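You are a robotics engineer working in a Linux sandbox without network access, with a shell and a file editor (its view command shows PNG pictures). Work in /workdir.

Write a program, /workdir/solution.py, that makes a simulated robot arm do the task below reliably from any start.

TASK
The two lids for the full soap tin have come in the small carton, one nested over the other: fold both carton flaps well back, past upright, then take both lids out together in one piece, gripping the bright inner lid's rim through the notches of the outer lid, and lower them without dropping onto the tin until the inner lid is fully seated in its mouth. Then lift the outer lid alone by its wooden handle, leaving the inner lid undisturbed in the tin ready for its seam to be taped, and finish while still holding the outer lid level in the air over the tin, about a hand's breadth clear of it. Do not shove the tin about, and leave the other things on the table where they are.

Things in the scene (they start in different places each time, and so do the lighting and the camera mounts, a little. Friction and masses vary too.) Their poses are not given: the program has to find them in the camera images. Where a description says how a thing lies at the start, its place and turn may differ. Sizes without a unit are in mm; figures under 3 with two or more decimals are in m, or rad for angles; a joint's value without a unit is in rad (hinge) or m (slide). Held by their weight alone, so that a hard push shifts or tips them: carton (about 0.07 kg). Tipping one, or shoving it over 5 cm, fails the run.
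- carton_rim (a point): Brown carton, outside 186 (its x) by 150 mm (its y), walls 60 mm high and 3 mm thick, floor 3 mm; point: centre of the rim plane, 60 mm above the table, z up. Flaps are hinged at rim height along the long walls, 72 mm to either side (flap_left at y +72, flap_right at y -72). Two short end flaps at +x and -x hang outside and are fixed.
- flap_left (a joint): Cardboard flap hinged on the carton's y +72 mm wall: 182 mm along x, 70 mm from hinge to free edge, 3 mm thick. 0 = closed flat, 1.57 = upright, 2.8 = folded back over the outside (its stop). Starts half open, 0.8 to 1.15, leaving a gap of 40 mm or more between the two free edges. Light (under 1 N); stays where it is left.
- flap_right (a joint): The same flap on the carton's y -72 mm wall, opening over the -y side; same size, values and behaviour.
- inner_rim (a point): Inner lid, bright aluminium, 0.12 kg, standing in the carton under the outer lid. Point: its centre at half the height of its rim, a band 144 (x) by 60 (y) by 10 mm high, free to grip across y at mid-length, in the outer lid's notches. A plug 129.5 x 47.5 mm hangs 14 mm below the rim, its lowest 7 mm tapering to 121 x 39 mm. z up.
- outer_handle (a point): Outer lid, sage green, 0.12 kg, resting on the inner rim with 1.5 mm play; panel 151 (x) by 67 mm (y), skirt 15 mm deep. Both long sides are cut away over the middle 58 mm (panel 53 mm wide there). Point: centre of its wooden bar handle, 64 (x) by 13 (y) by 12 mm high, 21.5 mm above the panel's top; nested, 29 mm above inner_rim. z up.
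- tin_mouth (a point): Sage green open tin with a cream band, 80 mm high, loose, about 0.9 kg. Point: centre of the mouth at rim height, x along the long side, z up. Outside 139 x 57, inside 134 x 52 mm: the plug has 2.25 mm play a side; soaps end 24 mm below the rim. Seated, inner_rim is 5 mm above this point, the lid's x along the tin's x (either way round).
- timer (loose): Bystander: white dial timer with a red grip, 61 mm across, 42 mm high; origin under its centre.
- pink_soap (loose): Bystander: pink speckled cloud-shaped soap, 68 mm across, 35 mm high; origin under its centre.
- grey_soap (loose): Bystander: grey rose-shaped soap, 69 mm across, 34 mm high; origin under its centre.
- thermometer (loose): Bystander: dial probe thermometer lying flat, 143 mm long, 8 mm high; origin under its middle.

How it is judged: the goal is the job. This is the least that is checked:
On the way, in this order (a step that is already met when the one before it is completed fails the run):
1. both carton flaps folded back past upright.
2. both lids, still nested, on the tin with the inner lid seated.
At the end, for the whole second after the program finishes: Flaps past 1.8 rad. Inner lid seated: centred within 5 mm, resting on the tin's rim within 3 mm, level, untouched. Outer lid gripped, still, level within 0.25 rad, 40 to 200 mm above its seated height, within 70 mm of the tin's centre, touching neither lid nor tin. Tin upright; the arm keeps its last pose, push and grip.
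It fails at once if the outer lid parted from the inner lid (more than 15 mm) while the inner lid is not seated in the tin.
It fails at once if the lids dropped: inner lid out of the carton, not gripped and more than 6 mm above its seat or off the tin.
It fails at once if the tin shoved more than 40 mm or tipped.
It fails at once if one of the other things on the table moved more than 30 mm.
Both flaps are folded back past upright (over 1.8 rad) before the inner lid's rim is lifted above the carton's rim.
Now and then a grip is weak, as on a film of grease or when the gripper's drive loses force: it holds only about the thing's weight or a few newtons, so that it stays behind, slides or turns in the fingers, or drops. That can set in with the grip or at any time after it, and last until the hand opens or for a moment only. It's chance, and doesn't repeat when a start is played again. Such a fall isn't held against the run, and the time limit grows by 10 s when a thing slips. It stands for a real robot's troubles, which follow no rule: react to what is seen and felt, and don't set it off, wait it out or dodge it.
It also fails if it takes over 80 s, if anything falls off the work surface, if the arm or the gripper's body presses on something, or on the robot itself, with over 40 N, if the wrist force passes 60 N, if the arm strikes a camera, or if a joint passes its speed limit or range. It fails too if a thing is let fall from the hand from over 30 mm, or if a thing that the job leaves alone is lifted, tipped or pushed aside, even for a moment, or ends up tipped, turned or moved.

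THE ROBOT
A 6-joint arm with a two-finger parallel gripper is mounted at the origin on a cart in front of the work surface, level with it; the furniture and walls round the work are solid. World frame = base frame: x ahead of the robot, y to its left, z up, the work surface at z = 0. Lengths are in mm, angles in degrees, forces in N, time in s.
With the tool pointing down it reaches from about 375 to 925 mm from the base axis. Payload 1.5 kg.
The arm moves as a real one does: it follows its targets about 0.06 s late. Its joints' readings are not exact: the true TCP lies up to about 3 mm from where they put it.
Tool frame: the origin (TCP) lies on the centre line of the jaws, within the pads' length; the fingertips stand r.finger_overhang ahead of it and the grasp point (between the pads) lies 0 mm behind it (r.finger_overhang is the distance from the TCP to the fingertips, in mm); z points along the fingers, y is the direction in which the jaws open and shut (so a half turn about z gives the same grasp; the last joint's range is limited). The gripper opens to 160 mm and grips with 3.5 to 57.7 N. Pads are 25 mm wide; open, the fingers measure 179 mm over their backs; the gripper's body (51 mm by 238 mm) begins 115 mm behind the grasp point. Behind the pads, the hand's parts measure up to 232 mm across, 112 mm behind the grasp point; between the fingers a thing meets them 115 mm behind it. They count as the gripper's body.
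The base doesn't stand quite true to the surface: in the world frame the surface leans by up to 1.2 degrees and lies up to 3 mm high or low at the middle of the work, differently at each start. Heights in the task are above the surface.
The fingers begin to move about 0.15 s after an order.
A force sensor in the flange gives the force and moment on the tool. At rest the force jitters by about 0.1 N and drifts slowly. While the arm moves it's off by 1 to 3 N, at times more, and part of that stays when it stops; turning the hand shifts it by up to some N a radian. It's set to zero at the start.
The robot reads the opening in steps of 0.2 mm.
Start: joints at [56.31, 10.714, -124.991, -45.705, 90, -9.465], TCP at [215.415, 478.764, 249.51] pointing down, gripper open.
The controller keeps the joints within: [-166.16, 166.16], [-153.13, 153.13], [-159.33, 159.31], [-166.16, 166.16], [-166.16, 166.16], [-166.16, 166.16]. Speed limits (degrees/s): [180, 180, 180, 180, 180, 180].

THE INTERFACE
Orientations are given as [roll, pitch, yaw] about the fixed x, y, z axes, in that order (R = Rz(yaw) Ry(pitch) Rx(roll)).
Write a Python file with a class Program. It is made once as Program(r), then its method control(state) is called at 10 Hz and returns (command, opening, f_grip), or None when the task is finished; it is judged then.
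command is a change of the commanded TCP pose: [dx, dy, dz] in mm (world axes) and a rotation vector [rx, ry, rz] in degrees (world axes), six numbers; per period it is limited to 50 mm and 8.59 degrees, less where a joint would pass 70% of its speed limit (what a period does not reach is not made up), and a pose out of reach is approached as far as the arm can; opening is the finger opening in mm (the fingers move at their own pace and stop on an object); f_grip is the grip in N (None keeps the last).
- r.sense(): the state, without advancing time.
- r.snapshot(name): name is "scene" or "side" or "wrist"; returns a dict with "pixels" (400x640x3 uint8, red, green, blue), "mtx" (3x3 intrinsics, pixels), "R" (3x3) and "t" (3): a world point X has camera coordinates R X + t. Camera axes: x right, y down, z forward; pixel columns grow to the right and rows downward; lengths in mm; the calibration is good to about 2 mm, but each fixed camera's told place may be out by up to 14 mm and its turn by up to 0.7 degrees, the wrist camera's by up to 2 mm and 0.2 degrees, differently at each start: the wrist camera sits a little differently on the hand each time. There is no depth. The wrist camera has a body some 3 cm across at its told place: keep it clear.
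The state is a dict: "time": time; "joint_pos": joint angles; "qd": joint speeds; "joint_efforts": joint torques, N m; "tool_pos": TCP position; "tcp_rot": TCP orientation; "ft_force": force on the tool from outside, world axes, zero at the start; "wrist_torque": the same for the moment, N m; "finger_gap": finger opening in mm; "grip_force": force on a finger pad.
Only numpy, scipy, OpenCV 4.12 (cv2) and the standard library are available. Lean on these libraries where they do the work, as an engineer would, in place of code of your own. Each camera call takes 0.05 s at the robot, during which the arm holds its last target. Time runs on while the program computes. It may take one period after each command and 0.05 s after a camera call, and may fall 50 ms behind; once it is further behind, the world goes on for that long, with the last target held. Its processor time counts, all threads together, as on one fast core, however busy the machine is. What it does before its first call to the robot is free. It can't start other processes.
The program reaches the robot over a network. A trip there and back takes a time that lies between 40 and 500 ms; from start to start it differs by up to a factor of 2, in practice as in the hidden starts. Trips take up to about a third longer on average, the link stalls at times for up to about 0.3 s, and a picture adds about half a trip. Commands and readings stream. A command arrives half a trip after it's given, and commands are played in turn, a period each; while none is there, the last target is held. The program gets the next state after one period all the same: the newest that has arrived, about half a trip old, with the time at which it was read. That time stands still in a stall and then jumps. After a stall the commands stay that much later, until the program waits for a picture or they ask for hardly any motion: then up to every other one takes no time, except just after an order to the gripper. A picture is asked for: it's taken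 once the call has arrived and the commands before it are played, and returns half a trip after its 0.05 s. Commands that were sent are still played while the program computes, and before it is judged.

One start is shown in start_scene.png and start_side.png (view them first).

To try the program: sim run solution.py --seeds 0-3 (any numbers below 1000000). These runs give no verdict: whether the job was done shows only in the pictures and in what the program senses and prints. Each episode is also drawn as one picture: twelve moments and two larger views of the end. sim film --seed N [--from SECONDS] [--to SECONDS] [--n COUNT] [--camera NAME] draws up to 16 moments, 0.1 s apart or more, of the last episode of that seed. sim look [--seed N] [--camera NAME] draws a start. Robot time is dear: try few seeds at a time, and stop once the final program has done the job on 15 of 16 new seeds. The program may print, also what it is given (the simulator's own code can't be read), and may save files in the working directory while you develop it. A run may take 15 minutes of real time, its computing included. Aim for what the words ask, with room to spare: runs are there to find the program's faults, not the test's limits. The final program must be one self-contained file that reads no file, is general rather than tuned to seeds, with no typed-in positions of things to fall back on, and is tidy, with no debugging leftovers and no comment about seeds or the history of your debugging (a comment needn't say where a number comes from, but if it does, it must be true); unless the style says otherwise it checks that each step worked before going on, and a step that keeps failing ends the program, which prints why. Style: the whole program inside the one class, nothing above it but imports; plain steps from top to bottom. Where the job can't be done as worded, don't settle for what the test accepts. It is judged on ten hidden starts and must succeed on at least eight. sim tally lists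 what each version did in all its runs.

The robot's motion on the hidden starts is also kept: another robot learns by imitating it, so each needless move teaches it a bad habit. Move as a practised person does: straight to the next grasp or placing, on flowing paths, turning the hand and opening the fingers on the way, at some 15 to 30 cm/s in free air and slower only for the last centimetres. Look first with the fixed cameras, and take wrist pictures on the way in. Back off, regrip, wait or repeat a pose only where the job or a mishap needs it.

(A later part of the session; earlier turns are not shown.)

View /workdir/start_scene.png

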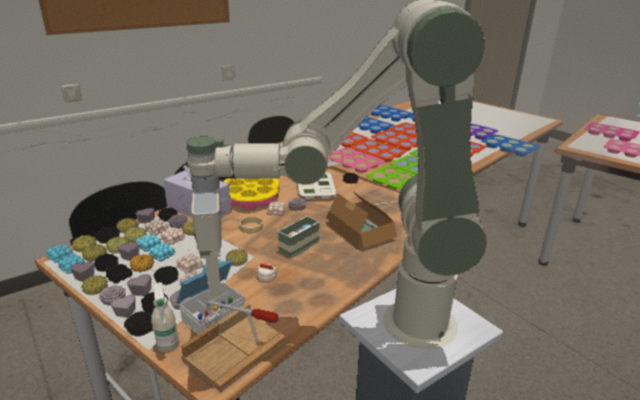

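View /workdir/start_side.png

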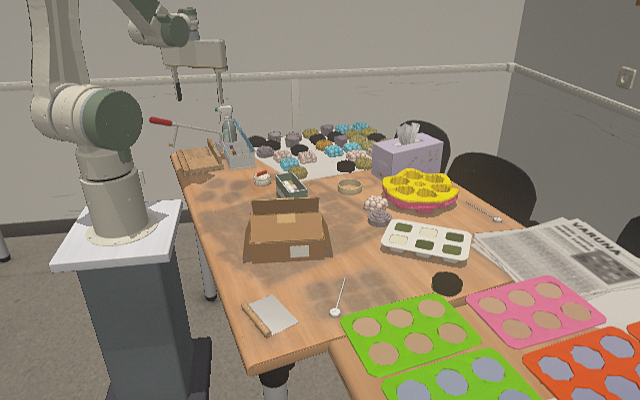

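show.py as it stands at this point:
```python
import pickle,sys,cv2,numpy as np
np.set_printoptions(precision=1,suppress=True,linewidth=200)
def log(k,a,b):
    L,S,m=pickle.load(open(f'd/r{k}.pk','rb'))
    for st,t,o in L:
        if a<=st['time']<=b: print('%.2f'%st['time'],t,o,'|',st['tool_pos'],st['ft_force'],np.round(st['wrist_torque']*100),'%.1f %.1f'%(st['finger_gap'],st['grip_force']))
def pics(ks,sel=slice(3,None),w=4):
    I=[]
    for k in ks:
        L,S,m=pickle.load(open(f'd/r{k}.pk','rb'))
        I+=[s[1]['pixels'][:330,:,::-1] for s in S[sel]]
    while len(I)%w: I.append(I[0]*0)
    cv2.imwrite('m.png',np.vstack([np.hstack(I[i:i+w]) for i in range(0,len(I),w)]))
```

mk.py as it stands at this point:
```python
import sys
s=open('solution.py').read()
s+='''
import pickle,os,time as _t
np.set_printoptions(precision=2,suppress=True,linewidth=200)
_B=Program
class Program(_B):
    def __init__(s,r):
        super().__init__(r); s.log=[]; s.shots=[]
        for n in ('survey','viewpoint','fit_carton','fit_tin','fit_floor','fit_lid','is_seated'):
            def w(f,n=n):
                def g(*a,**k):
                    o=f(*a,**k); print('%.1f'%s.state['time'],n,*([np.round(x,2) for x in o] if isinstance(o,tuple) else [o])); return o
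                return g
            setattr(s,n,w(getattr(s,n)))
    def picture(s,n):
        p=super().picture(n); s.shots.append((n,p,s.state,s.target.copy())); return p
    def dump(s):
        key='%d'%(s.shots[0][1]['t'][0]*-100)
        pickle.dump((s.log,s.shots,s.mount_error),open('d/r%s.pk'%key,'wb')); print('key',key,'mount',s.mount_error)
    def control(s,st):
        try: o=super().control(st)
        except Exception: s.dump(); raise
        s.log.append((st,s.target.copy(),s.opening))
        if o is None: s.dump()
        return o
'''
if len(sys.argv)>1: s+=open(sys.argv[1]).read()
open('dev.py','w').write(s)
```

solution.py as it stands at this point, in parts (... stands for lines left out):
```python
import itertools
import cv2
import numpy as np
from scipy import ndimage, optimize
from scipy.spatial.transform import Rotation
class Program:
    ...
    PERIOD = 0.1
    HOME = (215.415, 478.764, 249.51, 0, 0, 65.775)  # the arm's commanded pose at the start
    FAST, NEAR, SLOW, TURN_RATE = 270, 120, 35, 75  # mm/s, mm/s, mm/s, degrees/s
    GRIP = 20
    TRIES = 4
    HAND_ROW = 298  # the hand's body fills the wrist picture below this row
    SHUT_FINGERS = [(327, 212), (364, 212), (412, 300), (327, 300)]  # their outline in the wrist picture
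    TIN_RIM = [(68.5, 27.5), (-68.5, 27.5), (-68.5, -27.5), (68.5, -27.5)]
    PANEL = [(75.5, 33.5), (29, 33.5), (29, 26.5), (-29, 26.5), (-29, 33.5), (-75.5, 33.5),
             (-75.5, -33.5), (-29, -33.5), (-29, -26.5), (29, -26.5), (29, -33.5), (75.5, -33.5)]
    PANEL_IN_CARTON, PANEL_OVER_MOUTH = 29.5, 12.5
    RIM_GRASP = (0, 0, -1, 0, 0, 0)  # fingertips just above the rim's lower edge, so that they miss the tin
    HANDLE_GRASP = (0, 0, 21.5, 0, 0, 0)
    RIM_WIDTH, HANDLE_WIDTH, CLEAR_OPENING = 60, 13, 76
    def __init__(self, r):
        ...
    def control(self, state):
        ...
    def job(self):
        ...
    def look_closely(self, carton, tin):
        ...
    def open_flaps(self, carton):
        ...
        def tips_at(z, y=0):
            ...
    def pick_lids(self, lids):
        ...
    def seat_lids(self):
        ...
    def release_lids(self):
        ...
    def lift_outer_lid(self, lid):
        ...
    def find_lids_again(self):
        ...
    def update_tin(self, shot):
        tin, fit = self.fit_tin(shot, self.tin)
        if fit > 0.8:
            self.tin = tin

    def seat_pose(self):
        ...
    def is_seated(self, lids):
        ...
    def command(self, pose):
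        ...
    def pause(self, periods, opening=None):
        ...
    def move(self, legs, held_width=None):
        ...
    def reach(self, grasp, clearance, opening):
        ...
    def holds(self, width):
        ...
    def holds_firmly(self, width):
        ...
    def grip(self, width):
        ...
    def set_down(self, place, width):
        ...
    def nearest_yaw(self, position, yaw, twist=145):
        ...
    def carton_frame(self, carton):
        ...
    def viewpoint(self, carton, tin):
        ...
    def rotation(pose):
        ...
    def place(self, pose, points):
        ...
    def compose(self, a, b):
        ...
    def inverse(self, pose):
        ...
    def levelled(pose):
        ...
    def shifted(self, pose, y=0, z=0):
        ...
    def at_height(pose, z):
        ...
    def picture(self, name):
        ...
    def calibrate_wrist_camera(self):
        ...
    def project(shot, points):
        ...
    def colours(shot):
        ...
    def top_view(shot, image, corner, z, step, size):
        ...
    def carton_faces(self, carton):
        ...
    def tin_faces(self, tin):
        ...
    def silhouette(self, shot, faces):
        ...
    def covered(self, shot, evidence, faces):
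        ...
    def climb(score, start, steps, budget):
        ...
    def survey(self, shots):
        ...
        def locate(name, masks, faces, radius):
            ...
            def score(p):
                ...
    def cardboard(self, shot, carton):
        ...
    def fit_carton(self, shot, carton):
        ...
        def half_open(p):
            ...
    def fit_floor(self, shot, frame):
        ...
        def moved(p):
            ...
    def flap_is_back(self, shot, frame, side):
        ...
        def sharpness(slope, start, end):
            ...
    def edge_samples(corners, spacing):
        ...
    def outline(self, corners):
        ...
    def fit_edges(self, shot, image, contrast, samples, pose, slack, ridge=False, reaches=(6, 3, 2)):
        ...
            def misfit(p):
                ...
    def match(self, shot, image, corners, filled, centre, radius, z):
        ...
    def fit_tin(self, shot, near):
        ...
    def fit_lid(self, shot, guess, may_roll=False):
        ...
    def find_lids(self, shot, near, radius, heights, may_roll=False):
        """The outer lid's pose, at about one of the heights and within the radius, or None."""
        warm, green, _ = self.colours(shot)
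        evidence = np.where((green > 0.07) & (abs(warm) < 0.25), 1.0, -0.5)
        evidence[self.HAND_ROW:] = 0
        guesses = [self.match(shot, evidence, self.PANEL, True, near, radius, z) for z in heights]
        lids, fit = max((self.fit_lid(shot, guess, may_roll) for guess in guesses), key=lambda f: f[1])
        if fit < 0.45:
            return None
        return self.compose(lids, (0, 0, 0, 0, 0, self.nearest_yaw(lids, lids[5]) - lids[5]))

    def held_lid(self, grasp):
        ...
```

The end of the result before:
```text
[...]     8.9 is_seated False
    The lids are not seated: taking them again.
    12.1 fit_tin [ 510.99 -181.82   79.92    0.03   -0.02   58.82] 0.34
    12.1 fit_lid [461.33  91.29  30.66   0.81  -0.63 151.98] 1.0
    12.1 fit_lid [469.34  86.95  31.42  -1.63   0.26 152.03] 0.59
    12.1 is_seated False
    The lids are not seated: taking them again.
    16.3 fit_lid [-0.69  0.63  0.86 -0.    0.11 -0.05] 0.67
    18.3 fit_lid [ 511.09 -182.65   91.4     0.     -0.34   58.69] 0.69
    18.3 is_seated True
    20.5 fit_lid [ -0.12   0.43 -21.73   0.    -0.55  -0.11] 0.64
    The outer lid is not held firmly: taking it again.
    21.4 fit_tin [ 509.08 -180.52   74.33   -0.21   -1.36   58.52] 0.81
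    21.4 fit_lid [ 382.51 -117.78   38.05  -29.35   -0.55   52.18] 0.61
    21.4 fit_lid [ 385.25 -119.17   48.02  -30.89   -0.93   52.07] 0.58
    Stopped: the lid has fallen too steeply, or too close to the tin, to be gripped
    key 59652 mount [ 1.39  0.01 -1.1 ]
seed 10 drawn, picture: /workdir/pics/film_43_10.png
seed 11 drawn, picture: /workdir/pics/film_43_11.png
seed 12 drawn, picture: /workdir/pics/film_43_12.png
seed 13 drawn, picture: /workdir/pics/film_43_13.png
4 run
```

```bash
cd /workdir; python3 -c "
from show import *
log(59652,6.8,8.5);print();log(59652,9.8,11.6);print();log(57392,14.9,17);print(); log(58506,13.5,17.8)
import pickle
I=[]
for k,ii in((57392,(5,6,7)),(58506,(7,8)),(59652,(-2,-1))):
  S=pickle.load(open(f'd/r{k}.pk','rb'))[1]; I+=[S[i][1]['pixels'][:330,:,::-1] for i in ii]
I+=[cv2.resize(cv2.imread('pics/film_43_11.png')[675:,x:x+600],(640,330)) for x in(0,600)]
cv2.imwrite('m.png',np.vstack([np.hstack(I[i:i+3]) for i in (0,3,6)]))"; sim film --seed 12 --from 13.7 --to 15.2 --n 12 --camera wrist
```

View /workdir/m.png

```text
6.98 [462.9  92.4  29.8   0.    0.  -27.9] 55 | [462.3  92.2  30.4] [3.2 1.7 0.2] [ -1.   6. -12.] 76.0 0.0
7.08 [462.9  92.4  29.8   0.    0.  -27.9] 55 | [463.5  92.2  31.2] [3.7 2.  0.2] [ -2.   3. -12.] 76.0 0.0
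7.17 [462.9  92.4  29.8   0.    0.  -27.9] 55 | [463.3  92.3  30.4] [3.5 2.4 0.1] [  1.   4. -11.] 76.0 0.0
7.28 [462.9  92.4  29.8   0.    0.  -27.9] 55 | [463.5  92.3  30.5] [4.1 2.3 0.3] [  1.  -1. -12.] 70.5 0.0
7.38 [462.9  92.4  31.    0.    0.  -27.9] 55 | [463.3  92.2  30.4] [3.2 2.1 1.7] [ -3.  22. -11.] 59.8 20.0
7.48 [462.9  92.4  35.5   0.    0.  -27.9] 55 | [463.3  92.2  30.4] [2.4 2.1 3.8] [ -4.  39. -12.] 59.8 20.0
7.58 [462.9  92.4  46.5   0.    0.  -27.9] 55 | [463.2  92.2  30.3] [ 4.3  2.  -0.2] [  1.  -8. -10.] 60.1 4.0
7.68 [462.9  92.4  65.4   0.    0.  -27.9] 55 | [462.7  92.5  32.7] [ 3.6  3.5 -0.9] [ 13.  -2. -11.] 60.1 2.5
7.78 [462.9  92.4  90.1   0.    0.  -27.9] 55 | [461.9  92.1  40.8] [ 3.7  1.8 -0.6] [-10.   6. -12.] 58.0 0.0
7.88 [462.9  92.4  94.6   0.    0.  -27.9] 76 | [461.1  92.1  56.4] [ 3.1  3.  -1.9] [ -5.   9. -13.] 55.4 0.0
7.97 [462.8  92.4 108.1   0.    0.  -27.9] 76 | [461.3  92.1  77.5] [ 3.2  1.4 -1.5] [ -4.   3. -11.] 55.0 0.0
8.07 [462.5  92.4 130.5   0.    0.  -27.9] 76 | [467.4  93.4 100. ] [5.5 3.9 6.4] [ 18. -26. -10.] 55.0 0.0
8.18 [461.9  92.2 154.4   0.    0.  -27.9] 76 | [459.1  92.6 101.2] [ 2.5  3.5 -4. ] [  5.  17. -12.] 61.9 0.0
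8.28 [461.4  92.1 170.6   0.    0.  -27.9] 76 | [457.9  91.9 118.4] [ 2.3  1.6 -3.2] [-15.   6. -12.] 73.9 0.0
8.38 [461.2  92.1 177.7   0.    0.  -27.9] 76 | [459.5  92.2 144.7] [ 3.3  2.4 -0.9] [-12.  -4. -13.] 75.8 0.0
8.47 [461.1  92.1 179.1   0.    0.  -27.9] 76 | [461.2  93.  166. ] [3.9 4.1 1.8] [ 12.  -8. -12.] 76.0 0.0

9.87 [462.8  92.   31.4   0.    0.  -27.9] 76 | [462.6  91.7  43.4] [3.6 2.1 0.9] [ -1.   3. -12.] 76.0 0.0
9.97 [462.8  92.   29.7   0.    0.  -27.9] 76 | [462.9  91.8  34.9] [3.6 2.3 0.8] [  1.   2. -12.] 76.0 0.0
10.07 [462.8  92.   29.5   0.    0.  -27.9] 76 | [462.6  91.7  29.8] [3.1 2.8 0.2] [ -1.   4. -12.] 76.0 0.0
10.17 [462.8  92.   29.5   0.    0.  -27.9] 55 | [462.9  91.7  28.8] [3.5 2.3 0.2] [ -1.   6. -11.] 76.0 0.0
10.27 [462.8  92.   29.5   0.    0.  -27.9] 55 | [463.7  91.8  29.4] [3.6 2.5 0.6] [  1.   3. -11.] 76.0 0.0
10.37 [462.8  92.   29.5   0.    0.  -27.9] 55 | [463.9  91.8  29.6] [3.7 2.4 0.5] [  2.   1. -12.] 76.0 0.0
10.46 [462.8  92.   29.5   0.    0.  -27.9] 55 | [463.6  91.8  29.7] [3.5 2.4 0.4] [  0.   2. -12.] 67.7 0.0
10.57 [462.8  92.   30.6   0.    0.  -27.9] 55 | [463.4  91.7  29.7] [ 4.1  2.6 -0.4] [ -0. -15. -11.] 59.8 20.0
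10.66 [462.8  92.   35.1   0.    0.  -27.9] 55 | [463.3  91.7  29.7] [ 4.3  2.4 -0.3] [ -1. -17. -12.] 59.8 20.0
10.76 [462.8  92.   46.2   0.    0.  -27.9] 55 | [462.7  91.8  30.1] [ 3.6  2.7 -2.4] [ -0.  -2. -12.] 59.8 19.4
10.87 [462.8  92.   65.1   0.    0.  -27.9] 55 | [462.   91.7  33.5] [ 3.6  2.1 -1.7] [ -4.   2. -13.] 59.8 19.3
10.88 [462.8  92.   89.7   0.    0.  -27.9] 55 | [461.9  91.7  34.4] [ 4.1  2.6 -2.4] [ -2.  -8. -12.] 59.6 19.3
11.06 [462.8  92.   94.2   0.    0.  -27.9] 76 | [464.7  92.1  50.1] [ 6.9  4.8 -0.2] [ 13. -32. -12.] 55.2 0.0
11.17 [462.9  92.  107.7   0.    0.  -27.9] 76 | [460.   92.6  65.6] [ 5.4  4.  -2.3] [ 21. -11. -10.] 55.0 0.0
11.27 [463.2  92.  130.2   0.    0.  -27.9] 76 | [463.5  92.4  92.9] [3.7 1.8 7.5] [ -3.   8. -11.] 55.0 0.0
11.36 [463.8  92.  154.1   0.    0.  -27.9] 76 | [464.   91.6  98.9] [ 5.   0.5 -1.2] [-14.  -8. -13.] 55.2 0.0
11.46 [464.4  92.1 170.4   0.    0.  -27.9] 76 | [458.5  92.4 106.4] [ 4.3  4.1 -1.6] [ 13.  -4. -12.] 68.8 0.0
11.56 [464.6  92.1 177.7   0.    0.  -27.9] 76 | [459.2  92.6 129. ] [3.4 4.3 0.4] [ 16.  -0. -10.] 75.1 0.0

15.12 [622.1 134.8 120.3   0.    0.    5.8] 55 | [622.  134.5 124.8] [ 1.2  1.3 -3.2] [-2.  8.  1.] 58.7 20.0
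15.21 [622.1 134.8 115.    0.    0.    5.8] 55 | [622.3 134.5 125.2] [ 1.1  1.5 -2.6] [-3.  4.  0.] 58.7 20.0
15.31 [622.1 134.8 109.7   0.    0.    5.8] 55 | [623.1 134.7 124.8] [ 0.7  1.7 -2.2] [-3.  6.  1.] 58.7 20.0
15.42 [622.1 134.8 105.6   0.    0.    5.8] 55 | [623.3 134.6 120.3] [ 1.7  1.9 -1.3] [-5.  5.  1.] 58.7 20.0
15.53 [622.1 134.8 102.    0.    0.    5.8] 55 | [623.  134.6 114.6] [ 3.2  1.6 -0.7] [  5. -35.  -1.] 58.7 20.0
15.62 [622.1 134.8  98.7   0.    0.    5.8] 55 | [624.4 134.9 111.3] [4.8 1.8 1.5] [  8. -72.   0.] 58.9 20.0
15.72 [622.1 134.8  96.    0.    0.    5.8] 55 | [623.8 134.7 106.4] [4.1 1.8 1.8] [  1. -54.   2.] 58.0 26.9
15.79 [622.1 134.8  94.5   0.    0.    5.8] 55 | [622.8 134.7 103.2] [3.9 1.7 1.5] [  0. -23.   3.] 57.8 22.0
15.93 [622.1 134.8  99.    0.    0.    5.8] 76 | [624.5 134.7 101. ] [-2.8  0.8 18.2] [-12. 112.  -1.] 55.4 11.7
16.02 [622.2 134.8 112.5   0.    0.    5.8] 76 | [626.4 134.8 100.8] [-8.9  0.1 29.9] [-34. 267.  -2.] 55.2 18.1
16.12 [622.7 134.8 135.    0.    0.    5.8] 76 | [627.1 134.9 100.8] [-6.6  0.5 28.1] [-29. 201.  -1.] 55.2 17.3
16.21 [623.4 134.8 158.5   0.    0.    5.8] 76 | [625.5 134.6 101.2] [6.  1.6 7.9] [  6. -71.   1.] 55.2 5.7
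16.32 [624.1 134.8 174.    0.    0.    5.8] 76 | [617.3 134.3 108. ] [ 1.1  2.2 -3.1] [5. 4. 2.] 69.1 0.0
16.43 [624.4 134.7 180.5   0.    0.    5.8] 76 | [619.1 134.3 131.8] [ 1.7  2.  -0.5] [-3.  0.  1.] 75.1 0.0
16.52 [624.5 134.7 181.5   0.    0.    5.8] 76 | [621.8 134.5 156.1] [0.6 0.9 1.2] [-4.  7.  0.] 75.8 0.0
16.60 [624.5 134.7 181.5   0.    0.    5.8] 76 | [624.2 134.9 172.5] [1.7 2.2 1.6] [ 1. -2.  1.] 76.0 0.0
16.73 [625.1 134.8 177.    0.    0.9   5.8] 76 | [624.  134.7 180.9] [1.  1.6 0.5] [-6.  8. -1.] 76.0 0.0

13.51 [571.8 116.5 112.    0.    0.    3.4] 8 | [571.9 116.8 112.8] [ 0.2  1.4 -0.4] [-7.  3.  2.] 28.4 0.0
13.61 [571.8 116.5 112.    0.    0.    3.4] 8 | [571.9 116.7 112.4] [0.6 1.8 0.1] [-7.  0.  1.] 18.9 0.0
13.71 [571.8 116.5 113.1   0.    0.    3.4] 8 | [571.9 116.6 112.1] [-0.2  1.3  1. ] [-10.   3.   2.] 12.9 20.0
13.81 [571.8 116.5 116.6   0.    0.    3.4] 8 | [571.9 116.6 112.1] [-0.4  1.9  2.2] [-9. 14.  2.] 12.9 20.0
13.91 [571.8 116.5 123.8   0.    0.    3.4] 8 | [571.8 116.6 112.1] [0.3 1.5 1.4] [-8. -9.  2.] 12.9 20.0
14.01 [571.8 116.5 135.2   0.    0.    3.4] 8 | [570.2 116.5 112.9] [ 0.3  1.5 -1.9] [-7.  4.  1.] 12.9 20.0
14.11 [571.8 116.5 150.4   0.    0.    3.4] 8 | [570.1 116.4 118.5] [ 0.5  1.5 -1.5] [-10.   6.  -0.] 12.9 20.0
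14.21 [571.8 116.5 167.8   0.    0.    3.4] 8 | [570.6 116.4 128.9] [ 1.4  1.3 -2.4] [-13.   6.   1.] 12.9 20.0
14.31 [571.8 116.5 185.8   0.    0.    3.4] 8 | [570.9 116.4 143. ] [-1.1  0.7 -2. ] [-12.   4.   2.] 12.9 20.0
14.41 [571.6 116.7 201.7   0.    0.    3.4] 8 | [570.9 116.4 160. ] [-0.2  0.7 -1.9] [-8.  3.  1.] 12.9 20.0
14.51 [571.2 117.  212.3   0.    0.    3.4] 8 | [571.5 116.5 178.8] [-0.2  2.5 -0.3] [-8.  0.  2.] 15.7 0.0
14.61 [570.8 117.2 217.    0.    0.    3.4] 8 | [572.1 116.6 197. ] [0.1 1.5 1.6] [-7. -0.  1.] 11.8 0.0
14.70 [571.1 117.1 217.    0.    0.    3.4] 76 | [572.4 116.6 210.2] [0.4 2.2 0.6] [-5.  0.  0.] 8.5 0.0
14.80 [571.6 116.9 217.    0.    0.    3.4] 76 | [572.2 116.6 218.2] [0.2 1.9 1.7] [-7.  1.  1.] 8.1 0.0
14.90 [572.1 116.7 217.    0.    0.    3.4] 76 | [571.3 116.5 218.8] [0.  1.7 0.6] [-7.  1.  1.] 8.1 0.0
15.01 [572.4 116.6 217.    0.    0.    3.4] 76 | [570.5 116.5 216.5] [ 0.1  1.3 -0.4] [-6.  3.  0.] 13.6 0.0
15.11 [572.4 116.6 217.    0.    0.    3.4] 76 | [571.3 116.5 216.3] [0.  1.4 0. ] [-6.  1.  1.] 31.6 0.0
15.21 [573.1 113.6 213.8   0.    0.    4.4] 40 | [572.1 116.5 216.6] [ 0.1  1.4 -0. ] [-7. -0.  3.] 51.7 0.0
15.58 [575.3 104.4 204.1   0.    0.    7.3] 40 | [572.2 116.5 216.7] [-0.   1.5 -0.2] [-8.  1.  1.] 76.0 0.0
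15.69 [579.   89.1 188.    0.    0.   12. ] 40 | [573.9 115.5 215.8] [-0.4  2.4  0.9] [-0.  1.  0.] 76.0 0.0
15.78 [583.4  70.8 168.7   0.    0.   17.7] 40 | [576.7 108.8 209.8] [0.2 2.7 0.9] [-1. -3.  0.] 67.7 0.0
15.88 [587.7  52.4 149.4   0.    0.   23.5] 40 | [579.8  95.3 195.1] [0.4 2.1 1. ] [-0. -9.  4.] 49.0 0.0
15.98 [592.1  34.1 130.1   0.    0.   29.2] 40 | [583.   79.2 177. ] [0.7 4.2 1.5] [10. -1.  2.] 41.1 0.0
16.09 [596.1  17.5 111.5   0.    0.   34.3] 40 | [587.6  58.  154.8] [1.1 2.  0.3] [-6. -2.  0.] 40.2 0.0
16.19 [598.9   5.8  95.1   0.    0.   38. ] 40 | [592.1  39.5 135.1] [-0.   0.9  0.8] [-4. -3.  0.] 40.0 0.0
16.27 [600.2   0.3  82.3   0.    0.   39.7] 40 | [594.7  26.1 120.5] [-0.8  1.1  0.9] [-10.   1.  -1.] 40.0 0.0
16.39 [600.5  -1.   73.9   0.    0.   40.1] 40 | [598.    8.5  97.7] [0.7 1.  0.4] [-12.  -4.   4.] 40.0 0.0
16.48 [600.5  -1.   69.7   0.    0.   40.1] 40 | [598.8   2.4  86.4] [-1.3  0.6 -0.5] [-11.  10.   1.] 40.0 0.0
16.58 [600.5  -1.   68.3   0.    0.   40.1] 40 | [600.4  -1.2  76.3] [-0.6  0.1 -0.6] [-17.   3.  -0.] 40.0 0.0
16.68 [600.5  -1.   68.2   0.    0.   40.1] 40 | [600.3  -0.7  70.3] [-0.2  1.  -0.3] [ 5. -0.  1.] 40.0 0.0
16.78 [600.5  -1.   68.2   0.    0.   40.1] 8 | [601.2  -1.1  68.7] [-0.1  0.6  0.3] [-4.  1. -1.] 40.0 0.0
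16.88 [600.5  -1.   68.2   0.    0.   40.1] 8 | [601.5  -0.9  68.9] [-0.7  0.6  0.6] [-2.  0.  1.] 40.0 0.0
16.99 [600.5  -1.   68.2   0.    0.   40.1] 8 | [601.   -0.8  68.6] [-0.7  0.8  0.3] [-1.  2.  1.] 40.0 0.0
17.09 [600.5  -1.   68.2   0.    0.   40.1] 8 | [600.9  -0.9  68.6] [-0.4  0.6  0.2] [-3.  1.  0.] 34.4 0.0
17.19 [600.5  -1.   68.2   0.    0.   40.1] 8 | [600.8  -0.8  68.5] [-0.2  0.7  0.1] [-2.  1.  0.] 16.4 0.0
17.28 [600.5  -1.   68.2   0.    0.   40.1] 8 | [600.7  -0.8  68.5] [-0.4  0.4  0.1] [-3. -0.  1.] 9.2 0.0
17.38 [600.5  -1.   68.2   0.    0.   40.1] 8 | [600.7  -0.8  68.4] [-0.5  0.8  0.2] [-3. -1.  1.] 8.1 0.0
17.49 [600.5  -1.   68.2   0.    0.   40.1] 8 | [600.6  -0.8  68.4] [-0.7  0.4  0.3] [-3.  1.  0.] 8.1 0.0
17.58 [600.5  -1.   68.2   0.    0.   40.1] 8 | [600.6  -0.8  68.4] [-0.2  0.5  0.1] [-4. -0.  0.] 8.1 0.0
17.69 [600.5  -1.   68.2   0.    0.   40.1] 8 | [600.6  -0.8  68.4] [-0.5  0.5  0.3] [-2.  0.  1.] 8.1 0.0
17.78 [600.5  -1.   72.7   0.    0.   40.1] 76 | [600.6  -0.9  68.4] [-0.6  0.7  0.2] [-5. -1.  1.] 8.1 0.0
picture: /workdir/pics/part_1_12.png
```

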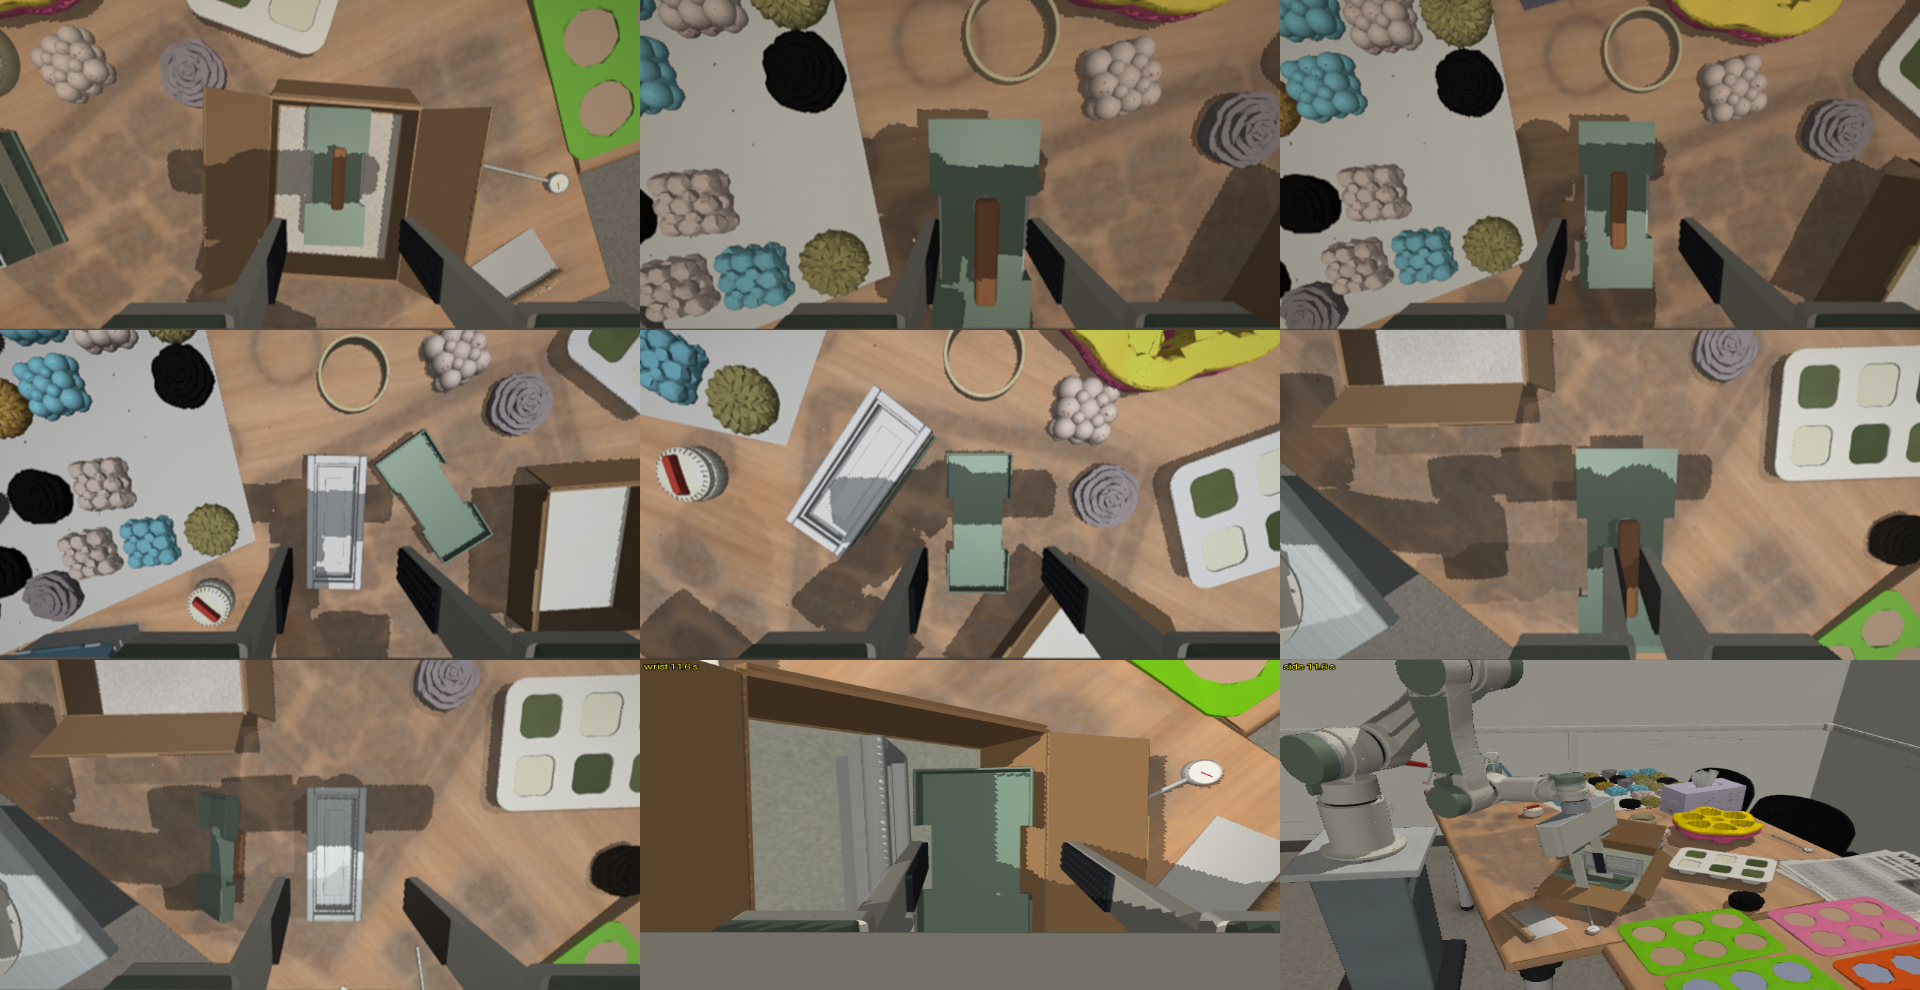

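```bash
cd /workdir; python3 - <<'E'
s=open('solution.py').read()
def rep(a,b,n=1):
    global s
    assert s.count(a)==n,a
    s=s.replace(a,b)
rep("""        if fit < 0.45:
            return None
""","""        u, v = self.project(shot, self.place(lids, [(x, 0, 27) for x in range(-25, 26, 5)])).T
        handle_up = np.median(ndimage.map_coordinates(warm, [v, u], order=1)) > 0.3
        if fit < 0.45 or not handle_up:
            return None
""")
rep("        if fit > 0.8:\n","        if fit > 0.8 and abs(tin[2] - self.tin[2]) < 3:\n")
open('solution.py','w').write(s)
E
cat > inj.txt <<'E'
    used=False; weak=False
    def mode(s): return {57392:'tin',58128:'hold',58506:'close',59652:'flap'}[int(s.shots[0][1]['t'][0]*-100)]
    def pick_lids(s,l):
        if s.mode()=='tin' and not s.used: s.used=True; s.tin=s.tin+(0,10,0,0,0,0)
        return (yield from super().pick_lids(l))
    def flap_is_back(s,*a):
        if s.mode()=='flap' and not s.used: s.used=True; return False
        return super().flap_is_back(*a)
    def grip(s,w):
        if s.mode()=='close' and not s.used: s.used=s.weak=True
        o=yield from super().grip(w)
        if s.mode()=='hold' and w==13 and not s.used: s.used=s.weak=True
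        return o
    def command(s,p):
        c,o,f=super().command(p)
        if o==76: s.weak=False
        return c,o,6 if s.weak else f
E
python3 mk.py inj.txt; sim run dev.py --seeds 10-13 | grep -v -e survey -e printed -e fit_floor -e viewpoint;python3 -c "
from show import *
log(57392,11,13.5)"
```

```text
seed 10: ran (24.32 s, 0.48 s of it while the program computed)
  peaks (forces smoothed over 0.04 s; joint_speed as a share of its limit): {'wrist_N': 24.89, 'joint_speed': 0.23}
    3.9 fit_carton [ 561.17 -241.78  -14.02    1.15    0.83] 0.85
    3.9 fit_tin [622.04 134.82  81.55   0.83   0.48   5.83] 1.0
    6.9 fit_lid [ 559.66 -241.24   28.11    0.     -0.56  167.73] 0.96
    10.0 fit_tin [613.71  64.52  79.93   0.    -0.01   5.27] 0.32
    10.0 fit_lid [ 559.75 -240.85   28.58   -1.46   -1.62  167.69] 1.0
    10.0 fit_lid [ 559.75 -240.82   28.76   -1.5    -1.47  167.69] 1.0
    10.0 is_seated False
    The lids are not seated: taking them again.
    14.9 fit_lid [-0.14 -0.2   0.27  0.    0.67  0.03] 0.7
    The lids do not come to rest in the mouth: measuring the tin again.
    17.2 fit_tin [623.22 133.35  80.6    0.42   0.57   6.29] 0.94
    18.6 fit_lid [-0.19 -0.27  0.4   0.    1.27  0.15] 0.69
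    20.7 fit_lid [624.28 133.06  93.01   0.     0.37   6.43] 0.7
    20.7 is_seated True
    23.0 fit_lid [ -0.17   0.53 -22.36   0.     0.25  -0.06] 0.64
    Done: inner lid seated, outer lid held over the tin.
    key 57392 mount [-0.96  0.51  1.12]
seed 11: ran (19.27 s, 0.5 s of it while the program computed)
  peaks (forces smoothed over 0.04 s; joint_speed as a share of its limit): {'wrist_N': 8.68, 'joint_speed': 0.22}
    3.6 fit_carton [ 557.75 -275.09  -36.87    1.02    0.93] 0.9
    3.6 fit_tin [555.61  19.89  74.33   0.02   0.06 163.83] 1.0
    6.8 fit_lid [ 558.88 -273.62   25.59    0.     -0.48  140.72] 1.0
    10.6 fit_lid [ 0.19 -0.    0.96 -0.   -0.75  0.11] 0.67
    12.6 fit_lid [556.57  19.53  87.35  -0.    -0.6  -16.08] 0.69
    12.6 is_seated True
    The outer lid is not held firmly: taking it again.
    14.9 fit_tin [582.87  13.2   94.26   0.06   0.01 164.42] 0.34
    14.9 fit_lid [555.53  19.81  87.3    0.5    0.2  163.87] 1.0
    14.9 fit_lid [555.52  19.81  87.32   0.36   0.19 163.87] 1.0
    17.9 fit_lid [ -0.39   0.01 -21.51  -0.    -0.28  -0.04] 0.64
    Done: inner lid seated, outer lid held over the tin.
    key 58128 mount [1.04 1.1  0.42]
seed 12: ran (20.07 s, 0.51 s of it while the program computed)
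  peaks (forces smoothed over 0.04 s; joint_speed as a share of its limit): {'wrist_N': 9.04, 'joint_speed': 0.25}
    3.7 fit_carton [ 539.27 -205.38    7.73    0.91    1.  ] 0.86
    3.7 fit_tin [570.65 117.42  78.79  -0.03  -0.18   3.39] 1.0
    6.6 fit_lid [ 534.35 -214.06   29.63   -0.     -0.22   10.53] 0.85
    10.0 fit_tin [577.89  52.32  89.19   0.55  -0.01   3.62] 0.65
    10.0 fit_lid [ 534.33 -213.88   30.05    0.56    0.77   10.46] 1.0
    10.0 fit_lid [ 534.29 -213.88   30.22    0.66    0.57   10.47] 1.0
    10.0 is_seated False
    The lids are not seated: taking them again.
    14.3 fit_lid [-0.33 -1.    0.74 -0.   -1.15  0.12] 0.7
    16.6 fit_lid [571.8  116.44  90.51  -0.    -0.95   3.55] 0.7
    16.6 is_seated True
    18.7 fit_lid [  0.21   0.06 -22.07  -0.    -1.6   -0.09] 0.65
    Done: inner lid seated, outer lid held over the tin.
    key 58506 mount [ 0.02 -0.54 -1.63]
seed 13: ran (16.97 s, 0.42 s of it while the program computed)
  peaks (forces smoothed over 0.04 s; joint_speed as a share of its limit): {'wrist_N': 6.02, 'joint_speed': 0.57}
    3.0 fit_carton [463.   101.76 -29.98   1.15   0.94] 0.88
    3.0 fit_tin [ 510.87 -182.56   79.07    0.35    0.19   58.8 ] 1.0
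    6.0 fit_lid [462.95  92.44  30.92  -0.    -0.77 152.14] 1.0
    A flap is not folded back far enough: spreading again.
    7.5 fit_lid [462.9   92.47  30.81   0.    -0.79 152.13] 1.0
    11.4 fit_lid [ 0.11  0.41  0.66 -0.    0.12  0.21] 0.68
    13.2 fit_lid [ 511.34 -182.78   91.35    0.     -0.47   58.92] 0.69
    13.2 is_seated True
    15.6 fit_lid [  0.16   0.45 -22.17   0.    -0.72  -0.08] 0.64
    Done: inner lid seated, outer lid held over the tin.
    key 59652 mount [ 1.39  0.01 -1.1 ]
seed 10 drawn, picture: /workdir/pics/film_47_10.png
seed 11 drawn, picture: /workdir/pics/film_47_11.png
seed 12 drawn, picture: /workdir/pics/film_47_12.png
seed 13 drawn, picture: /workdir/pics/film_47_13.png
4 run
11.09 [ 559.7 -240.8   28.     0.     0.   -12.3] 76 | [ 559.  -240.5   39.9] [1.9 1.7 0.5] [-6.  3. -1.] 76.0 0.0
11.12 [ 559.7 -240.8   27.6    0.     0.   -12.3] 76 | [ 559.  -240.5   37.2] [2.1 1.5 0.2] [-5.  9. -1.] 76.0 0.0
11.12 [ 559.7 -240.8   27.6    0.     0.   -12.3] 55 | [ 559.  -240.5   37.2] [2.1 1.5 0.2] [-5.  9. -1.] 76.0 0.0
11.37 [ 559.7 -240.8   27.6    0.     0.   -12.3] 55 | [ 559.4 -240.7   29.1] [1.  1.5 0.2] [-2. 10. -1.] 76.0 0.0
11.50 [ 559.7 -240.8   27.6    0.     0.   -12.3] 55 | [ 560.5 -241.4   30.4] [1.8 1.3 0.1] [-4.  6.  0.] 76.0 0.0
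11.59 [ 559.7 -240.8   27.6    0.     0.   -12.3] 55 | [ 560.4 -241.3   29.1] [2.5 1.1 0.4] [-5.  4. -0.] 76.0 0.0
11.70 [ 559.7 -240.8   27.6    0.     0.   -12.3] 55 | [ 559.9 -240.9   27.9] [2.1 1.6 0.1] [-3.  5. -1.] 76.0 0.0
11.80 [ 559.7 -240.8   27.6    0.     0.   -12.3] 55 | [ 560.  -241.1   28. ] [2.  1.6 0.1] [-5.  5. -0.] 73.7 0.0
11.88 [ 559.7 -240.8   27.6    0.     0.   -12.3] 55 | [ 560. -241.   28.] [1.8 1.7 0.1] [-4.  6. -1.] 61.0 0.0
12.00 [ 559.7 -240.8   28.7    0.     0.   -12.3] 55 | [ 559.9 -241.2   28. ] [0.8 1.3 1.6] [-9. 28. -0.] 59.8 20.0
12.08 [ 559.7 -240.8   33.2    0.     0.   -12.3] 55 | [ 559.9 -241.2   28. ] [0.3 2.1 2.7] [ 6. 43.  1.] 59.8 20.0
12.20 [ 559.7 -240.8   44.3    0.     0.   -12.3] 55 | [ 559.9 -241.2   28. ] [-0.5  2.2  3.9] [12. 61.  1.] 59.8 20.0
12.28 [ 559.7 -240.8   63.2    0.     0.   -12.3] 55 | [ 559.9 -241.2   28. ] [-0.7  2.2  4.4] [14. 71.  0.] 59.8 20.0
12.40 [ 559.7 -240.8   87.8    0.     0.   -12.3] 55 | [ 560.  -241.2   28. ] [0.3 1.5 3.1] [-5. 44.  1.] 59.8 20.0
12.48 [ 559.8 -240.6  114.5    0.     0.   -12.3] 55 | [ 559.6 -240.6   28.1] [ 2.2  1.1 -2.9] [-12.  -6.  -2.] 59.8 20.0
12.60 [ 560.6 -235.5  136.4    0.     0.   -12.1] 55 | [ 558.  -239.5   33.3] [ 1.9  2.  -5.2] [-2.  4. -0.] 59.8 20.0
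12.70 [ 562.8 -221.6  149.3    0.     0.   -11.4] 55 | [ 558.4 -239.6   47.7] [ 3.2  0.9 -5.1] [-3. -2.  0.] 59.8 20.0
12.79 [ 566.5 -199.1  153.5    0.     0.   -10.3] 55 | [ 558.8 -239.9   67.3] [ 4.2  1.7 -3.7] [-4. -5. -1.] 59.8 20.0
12.88 [ 570.8 -172.5  153.5    0.     0.    -9.1] 55 | [ 558.9 -240.    91.3] [ 3.8  1.2 -3. ] [-4. -3. -1.] 59.8 20.0
12.96 [ 575.1 -145.8  153.5    0.     0.    -7.8] 55 | [ 558.6 -239.6  111.7] [ 2.1  1.3 -2. ] [-1. 14. -0.] 59.8 20.0
13.07 [ 579.4 -119.2  153.5    0.     0.    -6.6] 55 | [ 560.7 -235.8  138.4] [ 2.1  1.7 -2.2] [-8. 11. -1.] 59.8 20.0
13.19 [583.7 -92.5 153.5   0.    0.   -5.3] 55 | [ 564.8 -218.8  155.1] [-0.  -0.2 -0.7] [-27.  23.  -0.] 59.8 20.0
13.30 [588.  -65.9 153.5   0.    0.   -4.1] 55 | [ 568.1 -191.5  156.5] [ 1.5 -0.1 -1.3] [-9. 14.  1.] 59.8 20.0
13.40 [592.3 -39.2 153.5   0.    0.   -2.8] 55 | [ 570.8 -163.   153.8] [ 0.2  2.  -3. ] [ 3. 13. -1.] 59.8 20.0
13.49 [596.6 -12.6 153.5   0.    0.   -1.6] 55 | [ 574.7 -138.4  153.4] [ 1.8  1.3 -2.2] [-5.  9.  1.] 59.8 20.0
```

```bash
cd /workdir; python3 -c "
from show import *
log(58128,13.3,14.5)"; sed -i 's/6 if s.weak/15 if s.weak/' inj.txt; python3 mk.py inj.txt; sim run dev.py --seeds 11 | tail -12
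```

```text
13.32 [556.6  19.5 108.9   0.    0.  -16.1] 8 | [556.7  19.7 109.6] [-1.9  1.9 -0.7] [-2.  3.  2.] 27.7 0.0
13.42 [556.6  19.5 108.9   0.    0.  -16.1] 8 | [556.6  19.7 109.2] [-1.5  1.9 -0.4] [-3.  1.  2.] 24.3 0.0
13.53 [556.6  19.5 110.    0.    0.  -16.1] 8 | [556.4  19.6 108.8] [-1.6  1.8 -0.1] [-6.  2.  2.] 12.9 20.0
13.62 [556.6  19.5 113.5   0.    0.  -16.1] 8 | [556.4  19.7 108.8] [-1.9  2.1 -0. ] [-6.  3.  2.] 12.9 20.0
13.72 [556.6  19.5 120.7   0.    0.  -16.1] 8 | [556.4  19.7 108.8] [-1.5  2.   0. ] [-5. -2.  2.] 12.9 6.0
13.82 [556.6  19.5 132.1   0.    0.  -16.1] 8 | [555.6  19.7 108.9] [-2.2  2.  -1.3] [-6. -3.  2.] 12.9 6.0
13.90 [556.6  19.5 147.2   0.    0.  -16.1] 8 | [555.   19.8 111.4] [-1.2  2.1 -2.2] [-3.  2.  2.] 12.9 6.0
14.03 [556.6  19.5 164.7   0.    0.  -16.1] 8 | [555.8  19.8 121.4] [-1.3  2.8 -1.1] [-1. -2.  3.] 12.9 6.0
14.12 [556.5  19.6 166.3   0.    0.  -16.1] 76 | [556.1  19.7 132.9] [-1.9  2.4 -0.8] [-2. -3.  2.] 9.2 0.0
14.22 [556.3  19.6 169.5   0.    0.  -16.1] 76 | [556.1  19.7 150. ] [-1.4  2.3 -1.6] [-1.  0.  2.] 8.1 0.0
14.32 [556.2  19.7 172.7   0.    0.  -16.1] 76 | [557.3  19.6 166.8] [-3.2  1.2  0.1] [-6. 17.  2.] 8.1 0.0
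14.43 [556.1  19.7 174.3   0.    0.  -16.1] 76 | [558.6  19.  170.6] [-1.8  1.3 -0.1] [-12.  -1.   1.] 8.8 0.0
14.50 [556.1  19.7 174.3   0.    0.  -16.1] 76 | [554.6  20.2 167.7] [-2.2  2.6 -1.6] [7. 9. 2.] 19.2 0.0
    12.5 fit_lid [556.54  19.43  87.44  -0.    -0.54 -16.2 ] 0.72
    12.5 is_seated True
    14.7 fit_lid [  0.41   0.05 -21.15  -0.    -0.25  -0.07] 0.64
    The outer lid is not held firmly: taking it again.
    18.5 fit_tin [530.85  28.28  93.95   0.04   0.05 163.49] 0.3
    18.5 fit_lid [557.32  19.28  87.25   0.3    0.24 163.72] 0.99
    18.5 fit_lid [557.32  19.28  87.34   0.23   0.34 163.72] 0.99
    21.3 fit_lid [ -0.04   0.05 -21.06  -0.    -0.37  -0.06] 0.64
    Done: inner lid seated, outer lid held over the tin.
    key 58128 mount [1.04 1.1  0.42]
seed 11 drawn, picture: /workdir/pics/film_48_11.png
1 run
```

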